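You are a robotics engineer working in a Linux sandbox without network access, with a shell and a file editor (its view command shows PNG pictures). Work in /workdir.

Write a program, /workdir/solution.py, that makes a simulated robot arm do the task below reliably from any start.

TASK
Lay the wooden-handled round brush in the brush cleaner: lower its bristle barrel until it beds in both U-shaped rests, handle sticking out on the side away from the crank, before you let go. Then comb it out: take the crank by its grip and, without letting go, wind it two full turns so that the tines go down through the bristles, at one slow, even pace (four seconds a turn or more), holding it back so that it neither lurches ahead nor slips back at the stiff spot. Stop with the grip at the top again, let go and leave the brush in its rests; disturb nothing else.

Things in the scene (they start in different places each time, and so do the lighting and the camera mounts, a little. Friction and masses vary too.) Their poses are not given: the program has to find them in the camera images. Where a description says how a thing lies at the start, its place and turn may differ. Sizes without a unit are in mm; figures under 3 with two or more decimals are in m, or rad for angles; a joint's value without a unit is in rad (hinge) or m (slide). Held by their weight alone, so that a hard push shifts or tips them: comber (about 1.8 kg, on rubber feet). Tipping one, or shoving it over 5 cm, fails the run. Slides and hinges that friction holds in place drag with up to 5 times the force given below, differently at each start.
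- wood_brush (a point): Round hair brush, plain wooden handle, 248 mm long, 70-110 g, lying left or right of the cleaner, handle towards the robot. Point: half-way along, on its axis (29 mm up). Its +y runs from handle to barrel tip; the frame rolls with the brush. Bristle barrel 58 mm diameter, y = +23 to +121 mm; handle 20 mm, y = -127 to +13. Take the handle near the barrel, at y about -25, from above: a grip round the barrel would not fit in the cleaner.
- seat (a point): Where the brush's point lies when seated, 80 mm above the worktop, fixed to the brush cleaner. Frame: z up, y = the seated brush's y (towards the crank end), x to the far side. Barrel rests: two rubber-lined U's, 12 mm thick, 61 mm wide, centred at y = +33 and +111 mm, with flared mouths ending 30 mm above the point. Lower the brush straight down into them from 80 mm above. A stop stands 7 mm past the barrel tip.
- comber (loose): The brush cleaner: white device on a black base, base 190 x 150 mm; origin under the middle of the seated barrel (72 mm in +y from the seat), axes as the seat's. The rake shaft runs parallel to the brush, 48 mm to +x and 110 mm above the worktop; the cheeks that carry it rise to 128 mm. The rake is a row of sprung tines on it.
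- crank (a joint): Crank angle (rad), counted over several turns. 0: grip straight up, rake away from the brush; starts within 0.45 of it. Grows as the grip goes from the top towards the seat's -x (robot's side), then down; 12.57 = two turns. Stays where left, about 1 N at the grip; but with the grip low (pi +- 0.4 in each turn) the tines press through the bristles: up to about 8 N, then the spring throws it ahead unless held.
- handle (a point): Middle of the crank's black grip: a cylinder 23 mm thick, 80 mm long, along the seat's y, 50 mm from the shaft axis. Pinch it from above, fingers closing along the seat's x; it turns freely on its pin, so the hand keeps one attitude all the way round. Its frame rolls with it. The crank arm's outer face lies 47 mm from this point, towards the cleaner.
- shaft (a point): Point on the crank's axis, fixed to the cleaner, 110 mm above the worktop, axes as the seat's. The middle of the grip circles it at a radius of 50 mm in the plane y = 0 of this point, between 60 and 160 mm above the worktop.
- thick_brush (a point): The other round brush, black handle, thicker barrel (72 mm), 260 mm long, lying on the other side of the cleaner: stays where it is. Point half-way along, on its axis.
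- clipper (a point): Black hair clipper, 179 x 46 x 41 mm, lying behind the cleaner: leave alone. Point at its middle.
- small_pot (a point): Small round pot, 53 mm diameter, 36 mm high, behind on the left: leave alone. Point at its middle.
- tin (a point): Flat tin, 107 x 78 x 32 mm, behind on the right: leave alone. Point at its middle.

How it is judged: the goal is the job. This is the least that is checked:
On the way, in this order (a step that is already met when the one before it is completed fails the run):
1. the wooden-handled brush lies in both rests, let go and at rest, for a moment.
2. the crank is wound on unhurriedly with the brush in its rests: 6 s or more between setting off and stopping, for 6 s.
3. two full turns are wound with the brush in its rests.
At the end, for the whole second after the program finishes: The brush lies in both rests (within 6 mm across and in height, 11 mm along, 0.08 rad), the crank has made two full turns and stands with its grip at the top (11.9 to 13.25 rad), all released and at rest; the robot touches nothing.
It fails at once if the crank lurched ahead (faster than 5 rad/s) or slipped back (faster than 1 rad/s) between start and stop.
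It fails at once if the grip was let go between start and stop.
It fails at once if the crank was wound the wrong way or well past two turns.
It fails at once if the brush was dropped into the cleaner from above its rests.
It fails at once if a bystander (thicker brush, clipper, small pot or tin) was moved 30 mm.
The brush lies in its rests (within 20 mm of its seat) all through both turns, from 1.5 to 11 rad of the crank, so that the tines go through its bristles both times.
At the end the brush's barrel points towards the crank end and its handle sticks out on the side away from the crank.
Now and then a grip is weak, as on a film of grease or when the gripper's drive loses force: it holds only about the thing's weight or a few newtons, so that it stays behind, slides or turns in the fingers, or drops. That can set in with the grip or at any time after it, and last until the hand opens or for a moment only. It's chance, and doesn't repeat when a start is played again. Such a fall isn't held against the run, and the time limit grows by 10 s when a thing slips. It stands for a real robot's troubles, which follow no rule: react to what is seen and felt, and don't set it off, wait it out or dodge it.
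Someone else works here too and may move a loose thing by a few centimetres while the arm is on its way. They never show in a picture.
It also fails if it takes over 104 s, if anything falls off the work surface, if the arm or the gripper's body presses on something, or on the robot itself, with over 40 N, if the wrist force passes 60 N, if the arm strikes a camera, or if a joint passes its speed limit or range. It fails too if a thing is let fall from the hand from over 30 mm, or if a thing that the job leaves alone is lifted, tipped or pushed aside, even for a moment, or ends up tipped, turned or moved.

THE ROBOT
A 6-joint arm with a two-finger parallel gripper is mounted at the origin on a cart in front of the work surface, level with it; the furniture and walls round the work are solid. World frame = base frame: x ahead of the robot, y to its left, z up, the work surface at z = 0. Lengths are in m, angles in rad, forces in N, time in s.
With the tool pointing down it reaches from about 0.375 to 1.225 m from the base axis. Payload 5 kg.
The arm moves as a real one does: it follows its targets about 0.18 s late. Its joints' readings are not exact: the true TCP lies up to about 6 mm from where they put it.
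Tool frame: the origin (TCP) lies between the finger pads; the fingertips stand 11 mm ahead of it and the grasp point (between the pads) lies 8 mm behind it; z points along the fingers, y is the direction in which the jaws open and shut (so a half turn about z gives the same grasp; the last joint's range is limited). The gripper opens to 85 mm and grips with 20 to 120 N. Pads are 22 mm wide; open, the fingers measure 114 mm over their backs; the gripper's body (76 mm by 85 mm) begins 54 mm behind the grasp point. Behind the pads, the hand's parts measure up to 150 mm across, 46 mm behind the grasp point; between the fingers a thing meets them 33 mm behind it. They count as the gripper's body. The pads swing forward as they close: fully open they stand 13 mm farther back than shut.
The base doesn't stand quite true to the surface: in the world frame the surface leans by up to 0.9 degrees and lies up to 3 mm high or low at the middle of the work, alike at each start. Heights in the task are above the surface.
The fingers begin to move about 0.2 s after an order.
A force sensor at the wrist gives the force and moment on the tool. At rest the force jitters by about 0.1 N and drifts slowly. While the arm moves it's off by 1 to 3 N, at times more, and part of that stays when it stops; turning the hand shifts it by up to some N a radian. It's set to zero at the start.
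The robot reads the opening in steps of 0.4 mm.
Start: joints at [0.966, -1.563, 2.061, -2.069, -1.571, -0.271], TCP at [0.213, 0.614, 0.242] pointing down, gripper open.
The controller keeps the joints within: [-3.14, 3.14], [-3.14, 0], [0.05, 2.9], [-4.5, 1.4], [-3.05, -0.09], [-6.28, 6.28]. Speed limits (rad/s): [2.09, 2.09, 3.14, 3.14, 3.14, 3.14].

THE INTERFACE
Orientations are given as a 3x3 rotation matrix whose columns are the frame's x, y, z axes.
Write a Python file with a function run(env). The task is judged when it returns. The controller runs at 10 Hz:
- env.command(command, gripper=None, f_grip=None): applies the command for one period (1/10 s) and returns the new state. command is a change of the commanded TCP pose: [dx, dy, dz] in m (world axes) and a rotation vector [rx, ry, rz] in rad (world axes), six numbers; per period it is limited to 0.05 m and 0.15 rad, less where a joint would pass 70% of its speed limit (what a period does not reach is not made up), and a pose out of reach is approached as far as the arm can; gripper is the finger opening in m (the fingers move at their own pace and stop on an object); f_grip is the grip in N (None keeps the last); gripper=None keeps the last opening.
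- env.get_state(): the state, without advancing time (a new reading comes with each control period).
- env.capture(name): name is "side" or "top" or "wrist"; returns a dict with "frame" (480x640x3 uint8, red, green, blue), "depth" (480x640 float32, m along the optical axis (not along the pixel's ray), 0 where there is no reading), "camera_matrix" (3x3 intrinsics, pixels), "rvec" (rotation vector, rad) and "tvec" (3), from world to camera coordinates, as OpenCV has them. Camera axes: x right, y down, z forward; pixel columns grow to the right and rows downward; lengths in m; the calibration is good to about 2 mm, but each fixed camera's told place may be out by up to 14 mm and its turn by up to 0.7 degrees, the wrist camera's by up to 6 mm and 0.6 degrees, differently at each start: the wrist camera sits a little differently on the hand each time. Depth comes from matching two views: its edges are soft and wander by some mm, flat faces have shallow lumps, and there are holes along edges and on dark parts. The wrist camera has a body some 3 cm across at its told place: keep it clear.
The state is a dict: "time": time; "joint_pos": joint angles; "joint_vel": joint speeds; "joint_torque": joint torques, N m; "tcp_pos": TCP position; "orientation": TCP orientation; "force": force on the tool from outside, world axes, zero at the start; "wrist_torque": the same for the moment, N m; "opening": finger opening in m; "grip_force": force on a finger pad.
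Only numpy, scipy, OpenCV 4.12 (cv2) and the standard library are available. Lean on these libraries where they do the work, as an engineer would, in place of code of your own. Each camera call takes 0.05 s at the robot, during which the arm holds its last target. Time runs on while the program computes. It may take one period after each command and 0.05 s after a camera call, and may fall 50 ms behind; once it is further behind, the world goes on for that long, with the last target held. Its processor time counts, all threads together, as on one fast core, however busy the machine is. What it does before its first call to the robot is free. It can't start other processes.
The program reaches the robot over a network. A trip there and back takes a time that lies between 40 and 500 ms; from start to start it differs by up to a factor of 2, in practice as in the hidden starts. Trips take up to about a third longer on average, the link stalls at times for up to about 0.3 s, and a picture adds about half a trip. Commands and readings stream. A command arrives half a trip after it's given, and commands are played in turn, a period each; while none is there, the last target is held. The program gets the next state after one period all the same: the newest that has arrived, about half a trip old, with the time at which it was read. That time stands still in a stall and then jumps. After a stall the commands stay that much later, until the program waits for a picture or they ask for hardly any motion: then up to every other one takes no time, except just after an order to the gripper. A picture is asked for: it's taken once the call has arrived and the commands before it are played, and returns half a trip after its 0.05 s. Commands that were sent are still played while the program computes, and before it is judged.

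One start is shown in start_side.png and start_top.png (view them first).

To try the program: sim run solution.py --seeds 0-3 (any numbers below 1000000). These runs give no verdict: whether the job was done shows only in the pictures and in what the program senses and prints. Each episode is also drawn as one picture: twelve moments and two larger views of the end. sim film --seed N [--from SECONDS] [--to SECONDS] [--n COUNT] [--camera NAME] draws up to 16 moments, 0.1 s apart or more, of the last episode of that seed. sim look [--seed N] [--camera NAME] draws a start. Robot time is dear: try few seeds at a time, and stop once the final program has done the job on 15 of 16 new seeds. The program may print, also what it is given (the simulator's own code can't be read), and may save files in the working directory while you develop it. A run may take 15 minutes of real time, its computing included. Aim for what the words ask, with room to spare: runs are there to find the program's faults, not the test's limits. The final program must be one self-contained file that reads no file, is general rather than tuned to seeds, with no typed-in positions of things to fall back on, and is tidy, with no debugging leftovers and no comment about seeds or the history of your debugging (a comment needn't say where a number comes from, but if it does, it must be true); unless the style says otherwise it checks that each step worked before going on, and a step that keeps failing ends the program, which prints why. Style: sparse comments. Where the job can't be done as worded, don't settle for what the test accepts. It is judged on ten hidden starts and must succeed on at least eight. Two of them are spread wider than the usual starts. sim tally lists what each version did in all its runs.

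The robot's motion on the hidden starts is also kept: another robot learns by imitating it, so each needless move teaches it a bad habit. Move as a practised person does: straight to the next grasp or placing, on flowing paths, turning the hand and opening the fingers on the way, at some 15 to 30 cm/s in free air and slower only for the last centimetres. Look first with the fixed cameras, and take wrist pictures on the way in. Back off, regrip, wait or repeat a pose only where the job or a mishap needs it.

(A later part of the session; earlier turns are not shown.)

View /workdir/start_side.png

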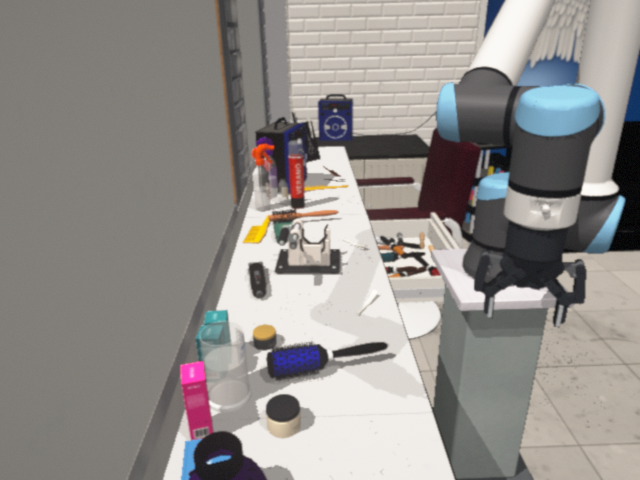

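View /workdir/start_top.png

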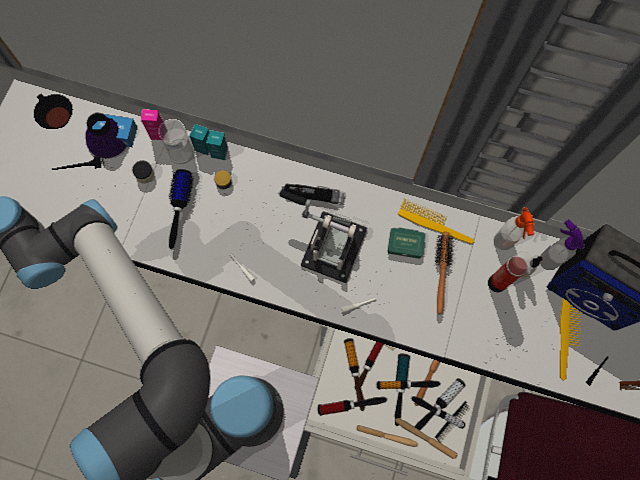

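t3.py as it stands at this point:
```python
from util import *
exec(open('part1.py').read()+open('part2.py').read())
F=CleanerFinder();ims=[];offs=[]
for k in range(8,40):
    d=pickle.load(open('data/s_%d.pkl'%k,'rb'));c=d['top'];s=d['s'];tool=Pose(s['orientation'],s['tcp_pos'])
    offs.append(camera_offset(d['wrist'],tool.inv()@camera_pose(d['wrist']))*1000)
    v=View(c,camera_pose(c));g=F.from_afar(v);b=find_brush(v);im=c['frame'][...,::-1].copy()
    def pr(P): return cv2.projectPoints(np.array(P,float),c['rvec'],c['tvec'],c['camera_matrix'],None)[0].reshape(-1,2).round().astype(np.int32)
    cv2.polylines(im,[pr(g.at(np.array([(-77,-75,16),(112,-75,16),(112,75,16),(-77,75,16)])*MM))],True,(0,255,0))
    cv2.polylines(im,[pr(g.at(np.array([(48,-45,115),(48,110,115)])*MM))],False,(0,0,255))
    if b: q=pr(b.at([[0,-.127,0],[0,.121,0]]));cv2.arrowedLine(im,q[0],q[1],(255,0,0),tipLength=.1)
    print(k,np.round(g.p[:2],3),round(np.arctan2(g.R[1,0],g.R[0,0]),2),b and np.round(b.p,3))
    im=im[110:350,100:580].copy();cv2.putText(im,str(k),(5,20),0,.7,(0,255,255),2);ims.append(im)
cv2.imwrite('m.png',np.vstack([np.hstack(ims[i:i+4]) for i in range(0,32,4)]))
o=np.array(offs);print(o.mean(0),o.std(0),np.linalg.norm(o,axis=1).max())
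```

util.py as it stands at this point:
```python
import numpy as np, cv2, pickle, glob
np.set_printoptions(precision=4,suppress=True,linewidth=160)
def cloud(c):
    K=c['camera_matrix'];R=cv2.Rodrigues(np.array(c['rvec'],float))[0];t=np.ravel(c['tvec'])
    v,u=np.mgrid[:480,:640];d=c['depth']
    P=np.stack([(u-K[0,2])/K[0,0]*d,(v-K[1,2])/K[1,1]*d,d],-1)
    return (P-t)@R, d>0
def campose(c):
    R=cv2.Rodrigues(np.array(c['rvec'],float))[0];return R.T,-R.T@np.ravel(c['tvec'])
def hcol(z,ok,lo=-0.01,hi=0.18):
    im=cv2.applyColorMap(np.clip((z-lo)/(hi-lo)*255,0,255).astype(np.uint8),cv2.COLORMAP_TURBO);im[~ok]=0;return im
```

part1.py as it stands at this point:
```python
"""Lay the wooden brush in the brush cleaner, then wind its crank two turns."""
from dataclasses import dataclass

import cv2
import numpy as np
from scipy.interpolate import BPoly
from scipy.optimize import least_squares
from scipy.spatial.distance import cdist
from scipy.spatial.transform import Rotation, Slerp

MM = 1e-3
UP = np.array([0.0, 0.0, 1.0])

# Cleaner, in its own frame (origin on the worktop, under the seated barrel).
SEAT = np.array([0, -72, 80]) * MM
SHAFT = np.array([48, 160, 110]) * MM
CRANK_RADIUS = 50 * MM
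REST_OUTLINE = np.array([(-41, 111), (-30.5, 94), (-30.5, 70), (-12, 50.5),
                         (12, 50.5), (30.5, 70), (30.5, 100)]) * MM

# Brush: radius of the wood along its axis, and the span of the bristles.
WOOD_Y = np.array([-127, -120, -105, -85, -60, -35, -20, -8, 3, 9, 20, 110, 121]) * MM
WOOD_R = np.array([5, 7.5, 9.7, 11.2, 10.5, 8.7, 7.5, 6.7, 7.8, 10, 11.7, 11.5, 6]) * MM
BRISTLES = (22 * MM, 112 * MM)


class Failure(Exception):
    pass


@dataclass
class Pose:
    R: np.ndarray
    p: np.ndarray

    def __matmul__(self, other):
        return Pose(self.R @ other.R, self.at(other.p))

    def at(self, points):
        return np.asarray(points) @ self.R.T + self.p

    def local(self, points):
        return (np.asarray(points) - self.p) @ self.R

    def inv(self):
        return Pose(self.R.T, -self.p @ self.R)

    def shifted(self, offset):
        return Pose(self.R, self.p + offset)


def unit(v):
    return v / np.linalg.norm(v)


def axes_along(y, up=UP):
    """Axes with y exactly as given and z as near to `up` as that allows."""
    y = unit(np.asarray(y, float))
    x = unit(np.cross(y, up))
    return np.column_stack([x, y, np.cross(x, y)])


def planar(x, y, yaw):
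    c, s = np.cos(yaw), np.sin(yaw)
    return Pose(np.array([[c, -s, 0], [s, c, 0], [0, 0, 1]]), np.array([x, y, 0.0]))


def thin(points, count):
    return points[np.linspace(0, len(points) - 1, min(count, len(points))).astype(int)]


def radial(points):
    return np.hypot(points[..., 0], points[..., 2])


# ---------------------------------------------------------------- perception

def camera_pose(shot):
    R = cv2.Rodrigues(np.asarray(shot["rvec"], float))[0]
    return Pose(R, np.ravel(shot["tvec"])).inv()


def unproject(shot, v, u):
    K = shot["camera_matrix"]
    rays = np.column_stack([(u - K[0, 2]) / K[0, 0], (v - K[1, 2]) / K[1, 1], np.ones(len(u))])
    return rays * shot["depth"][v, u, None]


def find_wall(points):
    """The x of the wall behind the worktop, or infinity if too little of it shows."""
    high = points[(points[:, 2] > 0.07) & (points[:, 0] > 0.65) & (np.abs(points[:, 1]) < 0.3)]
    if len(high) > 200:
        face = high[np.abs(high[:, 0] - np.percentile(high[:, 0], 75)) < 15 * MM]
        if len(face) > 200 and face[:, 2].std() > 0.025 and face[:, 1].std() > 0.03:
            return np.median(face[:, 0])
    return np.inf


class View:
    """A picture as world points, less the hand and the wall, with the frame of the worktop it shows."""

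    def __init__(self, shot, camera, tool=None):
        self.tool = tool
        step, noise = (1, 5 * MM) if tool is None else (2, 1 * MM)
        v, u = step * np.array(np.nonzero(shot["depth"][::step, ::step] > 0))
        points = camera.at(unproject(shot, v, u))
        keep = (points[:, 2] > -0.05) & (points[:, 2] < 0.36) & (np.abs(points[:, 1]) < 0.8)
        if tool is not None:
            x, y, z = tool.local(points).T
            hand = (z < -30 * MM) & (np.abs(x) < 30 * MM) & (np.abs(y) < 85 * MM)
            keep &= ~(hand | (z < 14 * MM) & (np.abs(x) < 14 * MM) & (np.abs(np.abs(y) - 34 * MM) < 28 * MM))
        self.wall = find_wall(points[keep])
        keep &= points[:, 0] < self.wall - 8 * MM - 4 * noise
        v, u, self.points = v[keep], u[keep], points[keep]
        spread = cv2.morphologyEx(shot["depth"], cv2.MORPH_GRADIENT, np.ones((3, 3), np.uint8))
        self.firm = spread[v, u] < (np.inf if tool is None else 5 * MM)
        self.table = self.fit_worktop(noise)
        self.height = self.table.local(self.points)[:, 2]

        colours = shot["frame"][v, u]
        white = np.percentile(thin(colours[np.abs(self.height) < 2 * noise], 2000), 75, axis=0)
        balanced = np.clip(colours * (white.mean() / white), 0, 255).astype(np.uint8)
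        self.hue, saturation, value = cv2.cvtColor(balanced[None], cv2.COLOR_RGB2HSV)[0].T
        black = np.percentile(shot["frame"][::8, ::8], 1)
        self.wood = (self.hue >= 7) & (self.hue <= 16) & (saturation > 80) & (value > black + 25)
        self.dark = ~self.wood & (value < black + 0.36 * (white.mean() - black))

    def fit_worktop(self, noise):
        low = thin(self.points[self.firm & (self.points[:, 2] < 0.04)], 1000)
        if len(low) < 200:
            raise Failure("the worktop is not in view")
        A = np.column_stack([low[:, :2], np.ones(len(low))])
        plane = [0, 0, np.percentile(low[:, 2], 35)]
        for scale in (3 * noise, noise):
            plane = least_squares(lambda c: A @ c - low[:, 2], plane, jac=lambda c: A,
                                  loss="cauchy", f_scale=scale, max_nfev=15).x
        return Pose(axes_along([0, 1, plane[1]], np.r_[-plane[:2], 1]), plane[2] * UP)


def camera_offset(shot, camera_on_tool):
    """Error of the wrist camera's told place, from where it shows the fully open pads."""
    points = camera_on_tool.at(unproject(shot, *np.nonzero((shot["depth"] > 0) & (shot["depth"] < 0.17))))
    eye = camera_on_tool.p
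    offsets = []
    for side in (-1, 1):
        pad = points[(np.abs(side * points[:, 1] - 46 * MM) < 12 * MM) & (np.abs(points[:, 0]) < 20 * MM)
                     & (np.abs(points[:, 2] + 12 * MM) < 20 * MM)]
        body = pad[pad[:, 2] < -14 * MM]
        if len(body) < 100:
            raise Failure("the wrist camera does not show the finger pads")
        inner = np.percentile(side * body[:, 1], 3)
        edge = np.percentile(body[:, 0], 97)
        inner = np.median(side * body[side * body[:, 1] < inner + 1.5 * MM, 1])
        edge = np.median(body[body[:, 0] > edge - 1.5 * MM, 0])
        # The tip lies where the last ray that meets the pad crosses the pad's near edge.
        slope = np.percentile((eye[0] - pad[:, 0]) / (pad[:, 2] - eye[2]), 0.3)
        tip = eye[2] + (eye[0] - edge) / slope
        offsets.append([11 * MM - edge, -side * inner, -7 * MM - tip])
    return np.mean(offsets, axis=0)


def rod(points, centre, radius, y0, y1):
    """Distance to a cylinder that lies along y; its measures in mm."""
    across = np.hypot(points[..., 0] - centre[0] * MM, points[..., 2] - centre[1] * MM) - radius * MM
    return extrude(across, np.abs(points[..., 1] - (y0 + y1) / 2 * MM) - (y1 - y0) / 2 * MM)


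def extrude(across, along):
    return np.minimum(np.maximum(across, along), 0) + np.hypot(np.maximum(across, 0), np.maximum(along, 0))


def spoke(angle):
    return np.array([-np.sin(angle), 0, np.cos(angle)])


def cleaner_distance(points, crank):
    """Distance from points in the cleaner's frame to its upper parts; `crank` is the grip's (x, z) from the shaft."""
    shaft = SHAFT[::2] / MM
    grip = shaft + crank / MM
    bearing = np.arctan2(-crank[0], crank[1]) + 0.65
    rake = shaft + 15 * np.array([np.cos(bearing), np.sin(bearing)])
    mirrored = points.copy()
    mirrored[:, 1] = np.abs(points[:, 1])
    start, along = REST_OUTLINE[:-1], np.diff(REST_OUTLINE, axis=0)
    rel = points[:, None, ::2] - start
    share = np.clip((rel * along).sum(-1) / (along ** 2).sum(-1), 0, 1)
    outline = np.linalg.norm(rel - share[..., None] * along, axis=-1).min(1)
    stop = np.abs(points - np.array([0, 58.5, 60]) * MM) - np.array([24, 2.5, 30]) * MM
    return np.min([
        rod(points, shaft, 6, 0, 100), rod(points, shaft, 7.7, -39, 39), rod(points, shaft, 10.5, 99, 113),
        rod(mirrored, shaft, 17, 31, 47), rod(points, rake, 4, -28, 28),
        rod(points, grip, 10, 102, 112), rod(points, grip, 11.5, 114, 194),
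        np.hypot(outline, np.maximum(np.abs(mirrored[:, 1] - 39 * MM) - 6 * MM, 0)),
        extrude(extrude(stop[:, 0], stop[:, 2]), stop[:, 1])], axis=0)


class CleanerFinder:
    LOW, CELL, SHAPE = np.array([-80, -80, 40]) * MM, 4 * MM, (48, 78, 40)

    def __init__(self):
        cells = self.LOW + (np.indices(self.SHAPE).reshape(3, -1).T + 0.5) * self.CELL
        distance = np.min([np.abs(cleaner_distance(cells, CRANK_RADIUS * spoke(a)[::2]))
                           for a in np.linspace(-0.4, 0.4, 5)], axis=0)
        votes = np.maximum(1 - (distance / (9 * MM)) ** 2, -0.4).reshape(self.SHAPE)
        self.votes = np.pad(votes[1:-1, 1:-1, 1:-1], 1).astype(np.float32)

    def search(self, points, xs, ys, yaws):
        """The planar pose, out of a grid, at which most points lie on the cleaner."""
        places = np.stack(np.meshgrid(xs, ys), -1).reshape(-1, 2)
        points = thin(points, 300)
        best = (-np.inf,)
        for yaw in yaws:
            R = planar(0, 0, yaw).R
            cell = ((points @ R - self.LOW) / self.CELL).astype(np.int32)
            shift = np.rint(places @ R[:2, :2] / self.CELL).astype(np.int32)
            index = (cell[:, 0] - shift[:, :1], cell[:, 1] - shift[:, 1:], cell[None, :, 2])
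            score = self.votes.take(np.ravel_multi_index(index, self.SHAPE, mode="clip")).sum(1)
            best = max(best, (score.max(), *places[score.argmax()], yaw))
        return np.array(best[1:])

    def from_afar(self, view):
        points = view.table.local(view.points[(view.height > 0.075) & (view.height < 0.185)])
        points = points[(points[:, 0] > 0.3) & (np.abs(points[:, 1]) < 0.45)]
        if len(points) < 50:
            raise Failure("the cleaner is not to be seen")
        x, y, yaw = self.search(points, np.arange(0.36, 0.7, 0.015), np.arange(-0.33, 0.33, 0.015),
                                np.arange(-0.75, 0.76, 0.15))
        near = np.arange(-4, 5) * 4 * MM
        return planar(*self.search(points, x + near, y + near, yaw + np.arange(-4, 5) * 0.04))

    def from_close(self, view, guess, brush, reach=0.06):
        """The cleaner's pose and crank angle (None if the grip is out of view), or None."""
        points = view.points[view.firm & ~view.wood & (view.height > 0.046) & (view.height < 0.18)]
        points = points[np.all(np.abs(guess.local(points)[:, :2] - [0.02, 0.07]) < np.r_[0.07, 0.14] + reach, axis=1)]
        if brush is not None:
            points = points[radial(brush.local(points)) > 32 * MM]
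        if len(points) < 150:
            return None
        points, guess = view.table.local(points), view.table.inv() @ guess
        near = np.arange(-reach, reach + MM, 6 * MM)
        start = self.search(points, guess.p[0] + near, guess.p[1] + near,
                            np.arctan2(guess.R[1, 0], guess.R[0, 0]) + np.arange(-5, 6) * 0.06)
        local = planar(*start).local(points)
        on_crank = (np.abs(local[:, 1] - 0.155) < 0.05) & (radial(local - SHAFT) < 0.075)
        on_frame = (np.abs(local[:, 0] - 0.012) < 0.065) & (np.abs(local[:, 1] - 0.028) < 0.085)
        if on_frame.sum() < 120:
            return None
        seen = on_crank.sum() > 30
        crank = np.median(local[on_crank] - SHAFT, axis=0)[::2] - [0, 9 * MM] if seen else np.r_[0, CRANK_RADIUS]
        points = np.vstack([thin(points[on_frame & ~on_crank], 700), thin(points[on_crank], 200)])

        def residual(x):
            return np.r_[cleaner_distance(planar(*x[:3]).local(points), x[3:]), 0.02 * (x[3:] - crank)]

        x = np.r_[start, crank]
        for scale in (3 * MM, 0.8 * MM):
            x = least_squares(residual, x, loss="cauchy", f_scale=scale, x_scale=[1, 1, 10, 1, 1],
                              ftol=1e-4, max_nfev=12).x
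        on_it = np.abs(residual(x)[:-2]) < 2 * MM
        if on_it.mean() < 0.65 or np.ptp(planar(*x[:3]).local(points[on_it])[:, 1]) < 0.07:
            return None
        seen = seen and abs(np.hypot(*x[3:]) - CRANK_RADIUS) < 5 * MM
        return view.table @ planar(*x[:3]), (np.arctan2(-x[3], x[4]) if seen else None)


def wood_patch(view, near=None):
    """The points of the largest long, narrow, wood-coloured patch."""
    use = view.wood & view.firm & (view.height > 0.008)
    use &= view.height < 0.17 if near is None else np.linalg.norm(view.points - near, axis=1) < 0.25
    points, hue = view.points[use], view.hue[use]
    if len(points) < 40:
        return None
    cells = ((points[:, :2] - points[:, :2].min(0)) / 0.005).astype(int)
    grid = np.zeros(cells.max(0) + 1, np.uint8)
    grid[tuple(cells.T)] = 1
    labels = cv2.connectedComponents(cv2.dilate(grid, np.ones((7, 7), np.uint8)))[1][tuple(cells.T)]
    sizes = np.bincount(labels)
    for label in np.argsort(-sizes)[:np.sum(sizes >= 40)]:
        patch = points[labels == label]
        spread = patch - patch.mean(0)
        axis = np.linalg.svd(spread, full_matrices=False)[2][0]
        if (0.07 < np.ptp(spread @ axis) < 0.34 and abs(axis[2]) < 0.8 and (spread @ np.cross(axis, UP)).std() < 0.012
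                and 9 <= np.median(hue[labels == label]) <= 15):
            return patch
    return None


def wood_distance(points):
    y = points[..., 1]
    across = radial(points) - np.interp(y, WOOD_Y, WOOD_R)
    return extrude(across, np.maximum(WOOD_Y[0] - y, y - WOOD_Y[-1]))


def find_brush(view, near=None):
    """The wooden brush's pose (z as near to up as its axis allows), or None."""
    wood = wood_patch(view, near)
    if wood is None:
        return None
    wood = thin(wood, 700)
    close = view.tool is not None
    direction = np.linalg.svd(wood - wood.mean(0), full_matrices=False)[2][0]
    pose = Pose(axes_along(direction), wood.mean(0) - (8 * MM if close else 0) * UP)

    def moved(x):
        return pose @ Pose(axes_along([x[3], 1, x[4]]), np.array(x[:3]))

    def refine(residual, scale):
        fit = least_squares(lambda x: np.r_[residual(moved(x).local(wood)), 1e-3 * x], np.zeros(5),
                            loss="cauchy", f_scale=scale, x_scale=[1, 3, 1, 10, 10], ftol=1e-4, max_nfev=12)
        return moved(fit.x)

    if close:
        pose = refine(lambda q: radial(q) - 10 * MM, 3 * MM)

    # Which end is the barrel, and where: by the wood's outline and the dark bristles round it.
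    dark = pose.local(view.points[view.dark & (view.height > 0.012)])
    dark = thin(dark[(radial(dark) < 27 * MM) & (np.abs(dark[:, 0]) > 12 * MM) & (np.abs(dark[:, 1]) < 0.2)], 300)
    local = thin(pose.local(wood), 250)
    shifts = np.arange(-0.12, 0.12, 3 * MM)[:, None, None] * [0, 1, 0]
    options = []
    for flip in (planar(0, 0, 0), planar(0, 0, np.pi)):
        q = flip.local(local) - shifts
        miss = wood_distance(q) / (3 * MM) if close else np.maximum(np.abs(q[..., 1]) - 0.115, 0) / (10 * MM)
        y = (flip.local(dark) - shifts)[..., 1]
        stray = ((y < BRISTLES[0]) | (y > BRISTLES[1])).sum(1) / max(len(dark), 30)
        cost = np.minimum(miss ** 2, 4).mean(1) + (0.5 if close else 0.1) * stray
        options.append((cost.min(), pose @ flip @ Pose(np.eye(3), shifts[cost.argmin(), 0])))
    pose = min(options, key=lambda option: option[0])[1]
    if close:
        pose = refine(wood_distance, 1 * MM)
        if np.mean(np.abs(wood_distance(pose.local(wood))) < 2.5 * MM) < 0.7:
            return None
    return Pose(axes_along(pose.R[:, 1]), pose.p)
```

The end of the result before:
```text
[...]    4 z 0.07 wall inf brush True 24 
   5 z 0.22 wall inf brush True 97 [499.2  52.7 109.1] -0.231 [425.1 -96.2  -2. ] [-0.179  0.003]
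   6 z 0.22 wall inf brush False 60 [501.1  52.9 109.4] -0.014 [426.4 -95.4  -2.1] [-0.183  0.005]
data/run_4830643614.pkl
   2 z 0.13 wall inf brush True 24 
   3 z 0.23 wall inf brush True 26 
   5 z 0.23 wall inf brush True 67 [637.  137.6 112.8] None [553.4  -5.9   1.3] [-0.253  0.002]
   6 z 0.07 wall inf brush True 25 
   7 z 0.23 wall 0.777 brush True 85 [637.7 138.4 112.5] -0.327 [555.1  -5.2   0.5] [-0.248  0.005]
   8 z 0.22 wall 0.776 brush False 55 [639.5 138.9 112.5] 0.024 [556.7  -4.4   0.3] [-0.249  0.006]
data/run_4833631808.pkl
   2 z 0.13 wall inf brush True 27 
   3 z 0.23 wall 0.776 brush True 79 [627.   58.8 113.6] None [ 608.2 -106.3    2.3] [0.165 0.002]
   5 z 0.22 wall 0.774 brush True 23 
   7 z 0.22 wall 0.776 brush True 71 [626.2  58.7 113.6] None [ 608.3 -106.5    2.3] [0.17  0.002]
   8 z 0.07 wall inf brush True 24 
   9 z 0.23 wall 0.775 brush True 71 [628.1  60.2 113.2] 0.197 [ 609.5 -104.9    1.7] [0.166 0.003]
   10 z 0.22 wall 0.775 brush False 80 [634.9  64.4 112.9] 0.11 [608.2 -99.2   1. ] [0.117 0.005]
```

```bash
cd /workdir; python3 - <<'E'
s=open('part1.py').read()
def rep(a,b,new):
    global s
    i=s.index(a);j=s.index(b,i);s=s[:i]+new+s[j:]
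s=s.replace("np.array([-80, -80, 40]) * MM, 4 * MM, (48, 78, 40)","np.array([-100, -100, 8]) * MM, 4 * MM, (59, 82, 48)")
s=s.replace("CRANK_RADIUS = 50 * MM\n","CRANK_RADIUS = 50 * MM\nBASE_MIDDLE, BASE_HALF = np.array([17, 0, 17]) * MM, np.array([95, 75]) * MM\n")
s=s.replace('''        votes = np.maximum(1 - (distance / (9 * MM)) ** 2, -0.4).reshape(self.SHAPE)
''','''        votes = np.maximum(1 - (distance / (9 * MM)) ** 2, -0.4)
        on_base = np.all(np.abs(cells - BASE_MIDDLE)[:, :2] < BASE_HALF, axis=1)
        votes = np.where(cells[:, 2] < 0.03, np.where(on_base, 1, -0.4), votes).reshape(self.SHAPE)
''')
s=s.replace("        points = thin(points, 300)\n","").replace("start = self.search(points,","start = self.search(thin(points, 300),")
rep("    def from_afar","    def from_close",'''    def from_afar(self, view):
        """A rough pose, from the tall parts and the black base."""
        points = view.table.local(view.points)
        around = (points[:, 0] > 0.3) & (np.abs(points[:, 1]) < 0.42) & ~view.coloured
        tall = points[around & (view.height > 0.075) & (view.height < 0.185)]
        base = points[around & view.dark & (view.height > 0) & (view.height < 0.035)]
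        if min(len(tall), len(base)) < 50:
            raise Failure("the cleaner is not to be seen")
        base[:, 2] = BASE_MIDDLE[2]
        x, y, yaw = self.search(np.vstack([thin(tall, 150), thin(base, 200)]), np.arange(0.36, 0.7, 0.015),
                                np.arange(-0.3, 0.3, 0.015), np.arange(-0.75, 0.76, 0.15))
        near = np.arange(-4, 5) * 4 * MM
        return planar(*self.search(np.vstack([thin(tall, 500), thin(base, 1500)]), x + near, y + near,
                                   yaw + np.arange(-5, 6) * 0.03))

''')
s=s.replace("        self.wood = (self.hue","        self.coloured = (saturation > 80) & (value > black + 25)\n        self.wood = (self.hue").replace("(self.hue <= 16) & (saturation > 80) & (value > black + 25)","(self.hue <= 16) & self.coloured")
open('part1.py','w').write(s)
E
OMP_NUM_THREADS=1 python3 t3.py | tail -1
cat > t7.py <<'E'
from util import *
exec(open('part1.py').read()+open('part2.py').read())
def show(*a):pass
rng=np.random.default_rng(0)
def box(x,y,z): return np.stack(np.meshgrid(*[np.linspace(a,b,max(2,int((b-a)/8)+1)) for a,b in (x,y,z)]),-1).reshape(-1,3)*MM
def hand(o): return np.vstack([box((-11,11),(o/2,o/2+14),(-35,8)),box((-11,11),(-o/2-14,-o/2),(-35,8)),box((-14,14),(-max(50,o/2+32),max(50,o/2+32)),(-50,-36)),box((-14,14),(-66,66),(-100,-55)),box((-38,38),(-43,43),(-180,-62)),box((50,82),(-2,30),(-150,-118))])
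a=np.linspace(0,6.28,16)
BR=np.array([(r*np.cos(t),y,r*np.sin(t)) for y in np.arange(-.127,.122,.008) for r in [.029 if y>.022 else .011] for t in a])
class Env:
    def command(s,c,g,f): return dict(time=0,force=np.zeros(3),opening=.019,grip_force=50,tcp_pos=A.target.p)
res=[]
for it in range(250):
    cl=planar(rng.uniform(.42,.62),rng.uniform(-.15,.15),rng.uniform(-.4,.4));th=rng.uniform(-.45,.45)
    side=1 if it%4 else -1
    b=planar(rng.uniform(.41,.6),side*rng.uniform(.23,.45),-np.pi/2+rng.uniform(-.7,.7)).shifted(.029*UP)
    lb=cl.local(b.at(BR));gl=SHAFT+.05*spoke(th)
    flat=np.hypot(np.maximum(abs(lb[:,0]-gl[0])-.011,0),np.maximum(lb[:,1]-.2,0)).min() if side>0 else -lb[:,1].max()-.075
    if flat<0.0 or (side>0 and lb[:,1].min()<.19) or (side<0 and flat<.02): continue
    J=Job.__new__(Job);A=J.arm=Arm.__new__(Arm);A.env=Env();A.state=dict(time=0,force=np.zeros(3),opening=.019)
    A.target=Pose(planar(0,0,1.237-np.pi/2).R@HAND,np.array([.213,.614,.242]));J.origin=None
    e=np.r_[rng.normal(0,.008,2),0];J.cleaner=cl.shifted(e);J.brush=b.shifted(e+np.r_[rng.normal(0,.008,2),0])
    class V: pass
    v=V();v.points=cl.at([gl+.0115*spoke(t)+[0,y,0] for y in np.arange(-.046,.037,.003) for t in np.linspace(-1.2,1.2,8)]);n=len(v.points);v.firm=np.ones(n,bool);v.wood=~v.firm;v.height=v.points[:,2]
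    A.look=lambda:v;find_brush=lambda *a:b;A.pinch=lambda *a:True
    log=[];st=A.step;op=[85.];held=[None];cur=[A.target]
    def step(pose=None,opening=None,force=None):
        st(pose,opening,force)
        if opening: op[0]=opening*1000
        c=cur[0];k=.43;cur[0]=Pose(Rotation.from_rotvec(k*Rotation.from_matrix(A.target.R@c.R.T).as_rotvec()).as_matrix()@c.R,c.p+k*(A.target.p-c.p))
        P=cur[0].at(hand(op[0]))
        if held[0]: P=np.vstack([P,(cur[0]@held[0]).at(BR)])
        log.append((cleaner_distance(cl.local(P),.05*spoke(th)[::2]).min(),np.hypot(*cur[0].p[:2]),P[:,0].max(),P[:,2].min()))
    A.step=step;import io,contextlib
    with contextlib.redirect_stdout(io.StringIO()): J.pick_brush()
    for k in range(6): step()
    n1=len(log);held[0]=A.target.inv()@b;op[0]=19;lean=(b.inv()@A.target).R[0,2]
    A.move(J.carry_path(J.cleaner.at([-.035,-.085,CARRY_HEIGHT])),J.cleaner.R@HAND,turn=(.4 if J.crowded else .25,1))
    L=np.array(log);res.append((side,J.crowded,flat*1000,lean,L[:n1,0].min()*1000,L[n1:,0].min()*1000,L[:,1].min(),L[n1:,2].max(),b.at(BR)[:,0].max(),L[:n1,3].min()*1000))
r=np.array(res);np.set_printoptions(precision=2);print(len(r));print(r[np.argsort(r[:,4])[:10]]);print(r[np.argsort(r[:,5])[:14]]);print(r[:,6].min(),r[:,9].min());print(r[np.argsort(-r[:,7])[:4]])
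E
python3 t7.py
```

View /workdir/m.png

```text
[ 1.4167 -0.1915  1.786 ] [2.749  2.3047 2.4537] 7.43597530496806
206
[[ 1.    1.   27.08  0.37 20.51 20.51  0.47  0.68  0.68  5.28]
 [ 1.    1.   43.18  0.   21.87 21.96  0.4   0.67  0.67 13.18]
 [ 1.    1.   43.13  0.25 21.97 21.98  0.49  0.71  0.71  7.68]
 [ 1.    1.   23.11  0.   23.83 23.83  0.43  0.7   0.7  13.18]
 [ 1.    1.   69.58  0.   24.99 25.    0.45  0.57  0.56 13.18]
 [ 1.    1.   38.7   0.25 27.13 27.13  0.45  0.63  0.63  7.68]
 [ 1.    1.   34.1   0.12 27.72 27.79  0.44  0.58  0.57 10.31]
 [ 1.    1.   28.94  0.12 27.77 27.74  0.44  0.65  0.65 10.31]
 [-1.    1.   44.69  0.   33.36 33.37  0.4   0.64  0.64 13.18]
 [ 1.    1.   28.76  0.   37.59 34.79  0.45  0.68  0.68 13.18]]
[[ 1.    1.   27.08  0.37 20.51 20.51  0.47  0.68  0.68  5.28]
 [ 1.    1.   43.18  0.   21.87 21.96  0.4   0.67  0.67 13.18]
 [ 1.    1.   43.13  0.25 21.97 21.98  0.49  0.71  0.71  7.68]
 [ 1.    1.   23.11  0.   23.83 23.83  0.43  0.7   0.7  13.18]
 [ 1.    1.   69.58  0.   24.99 25.    0.45  0.57  0.56 13.18]
 [ 1.    1.   38.7   0.25 27.13 27.13  0.45  0.63  0.63  7.68]
 [ 1.    1.   28.94  0.12 27.77 27.74  0.44  0.65  0.65 10.31]
 [ 1.    1.   34.1   0.12 27.72 27.79  0.44  0.58  0.57 10.31]
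 [ 1.    1.   24.27  0.   65.02 29.96  0.42  0.56  0.54 13.18]
 [ 1.    1.   10.43  0.12 72.6  30.34  0.48  0.63  0.58 10.31]
 [ 1.    1.   30.53  0.   98.   30.63  0.44  0.6   0.6  13.18]
 [ 1.    1.   10.9   0.12 78.12 31.53  0.55  0.71  0.7  10.31]
 [-1.    1.   44.69  0.   33.36 33.37  0.4   0.64  0.64 13.18]
 [ 1.    1.   28.76  0.   37.59 34.79  0.45  0.68  0.68 13.18]]
0.36678340284880884 5.284743718733741
[[  1.     1.   117.87   0.    72.04  41.72   0.61   0.73   0.72  13.18]
 [  1.     0.   285.97   0.   301.52  44.14   0.58   0.73   0.7   13.18]
 [  1.     1.    59.45   0.    97.12  40.92   0.58   0.72   0.68  13.18]
 [  1.     0.   175.34   0.   129.95  45.16   0.53   0.72   0.72  13.19]]
```

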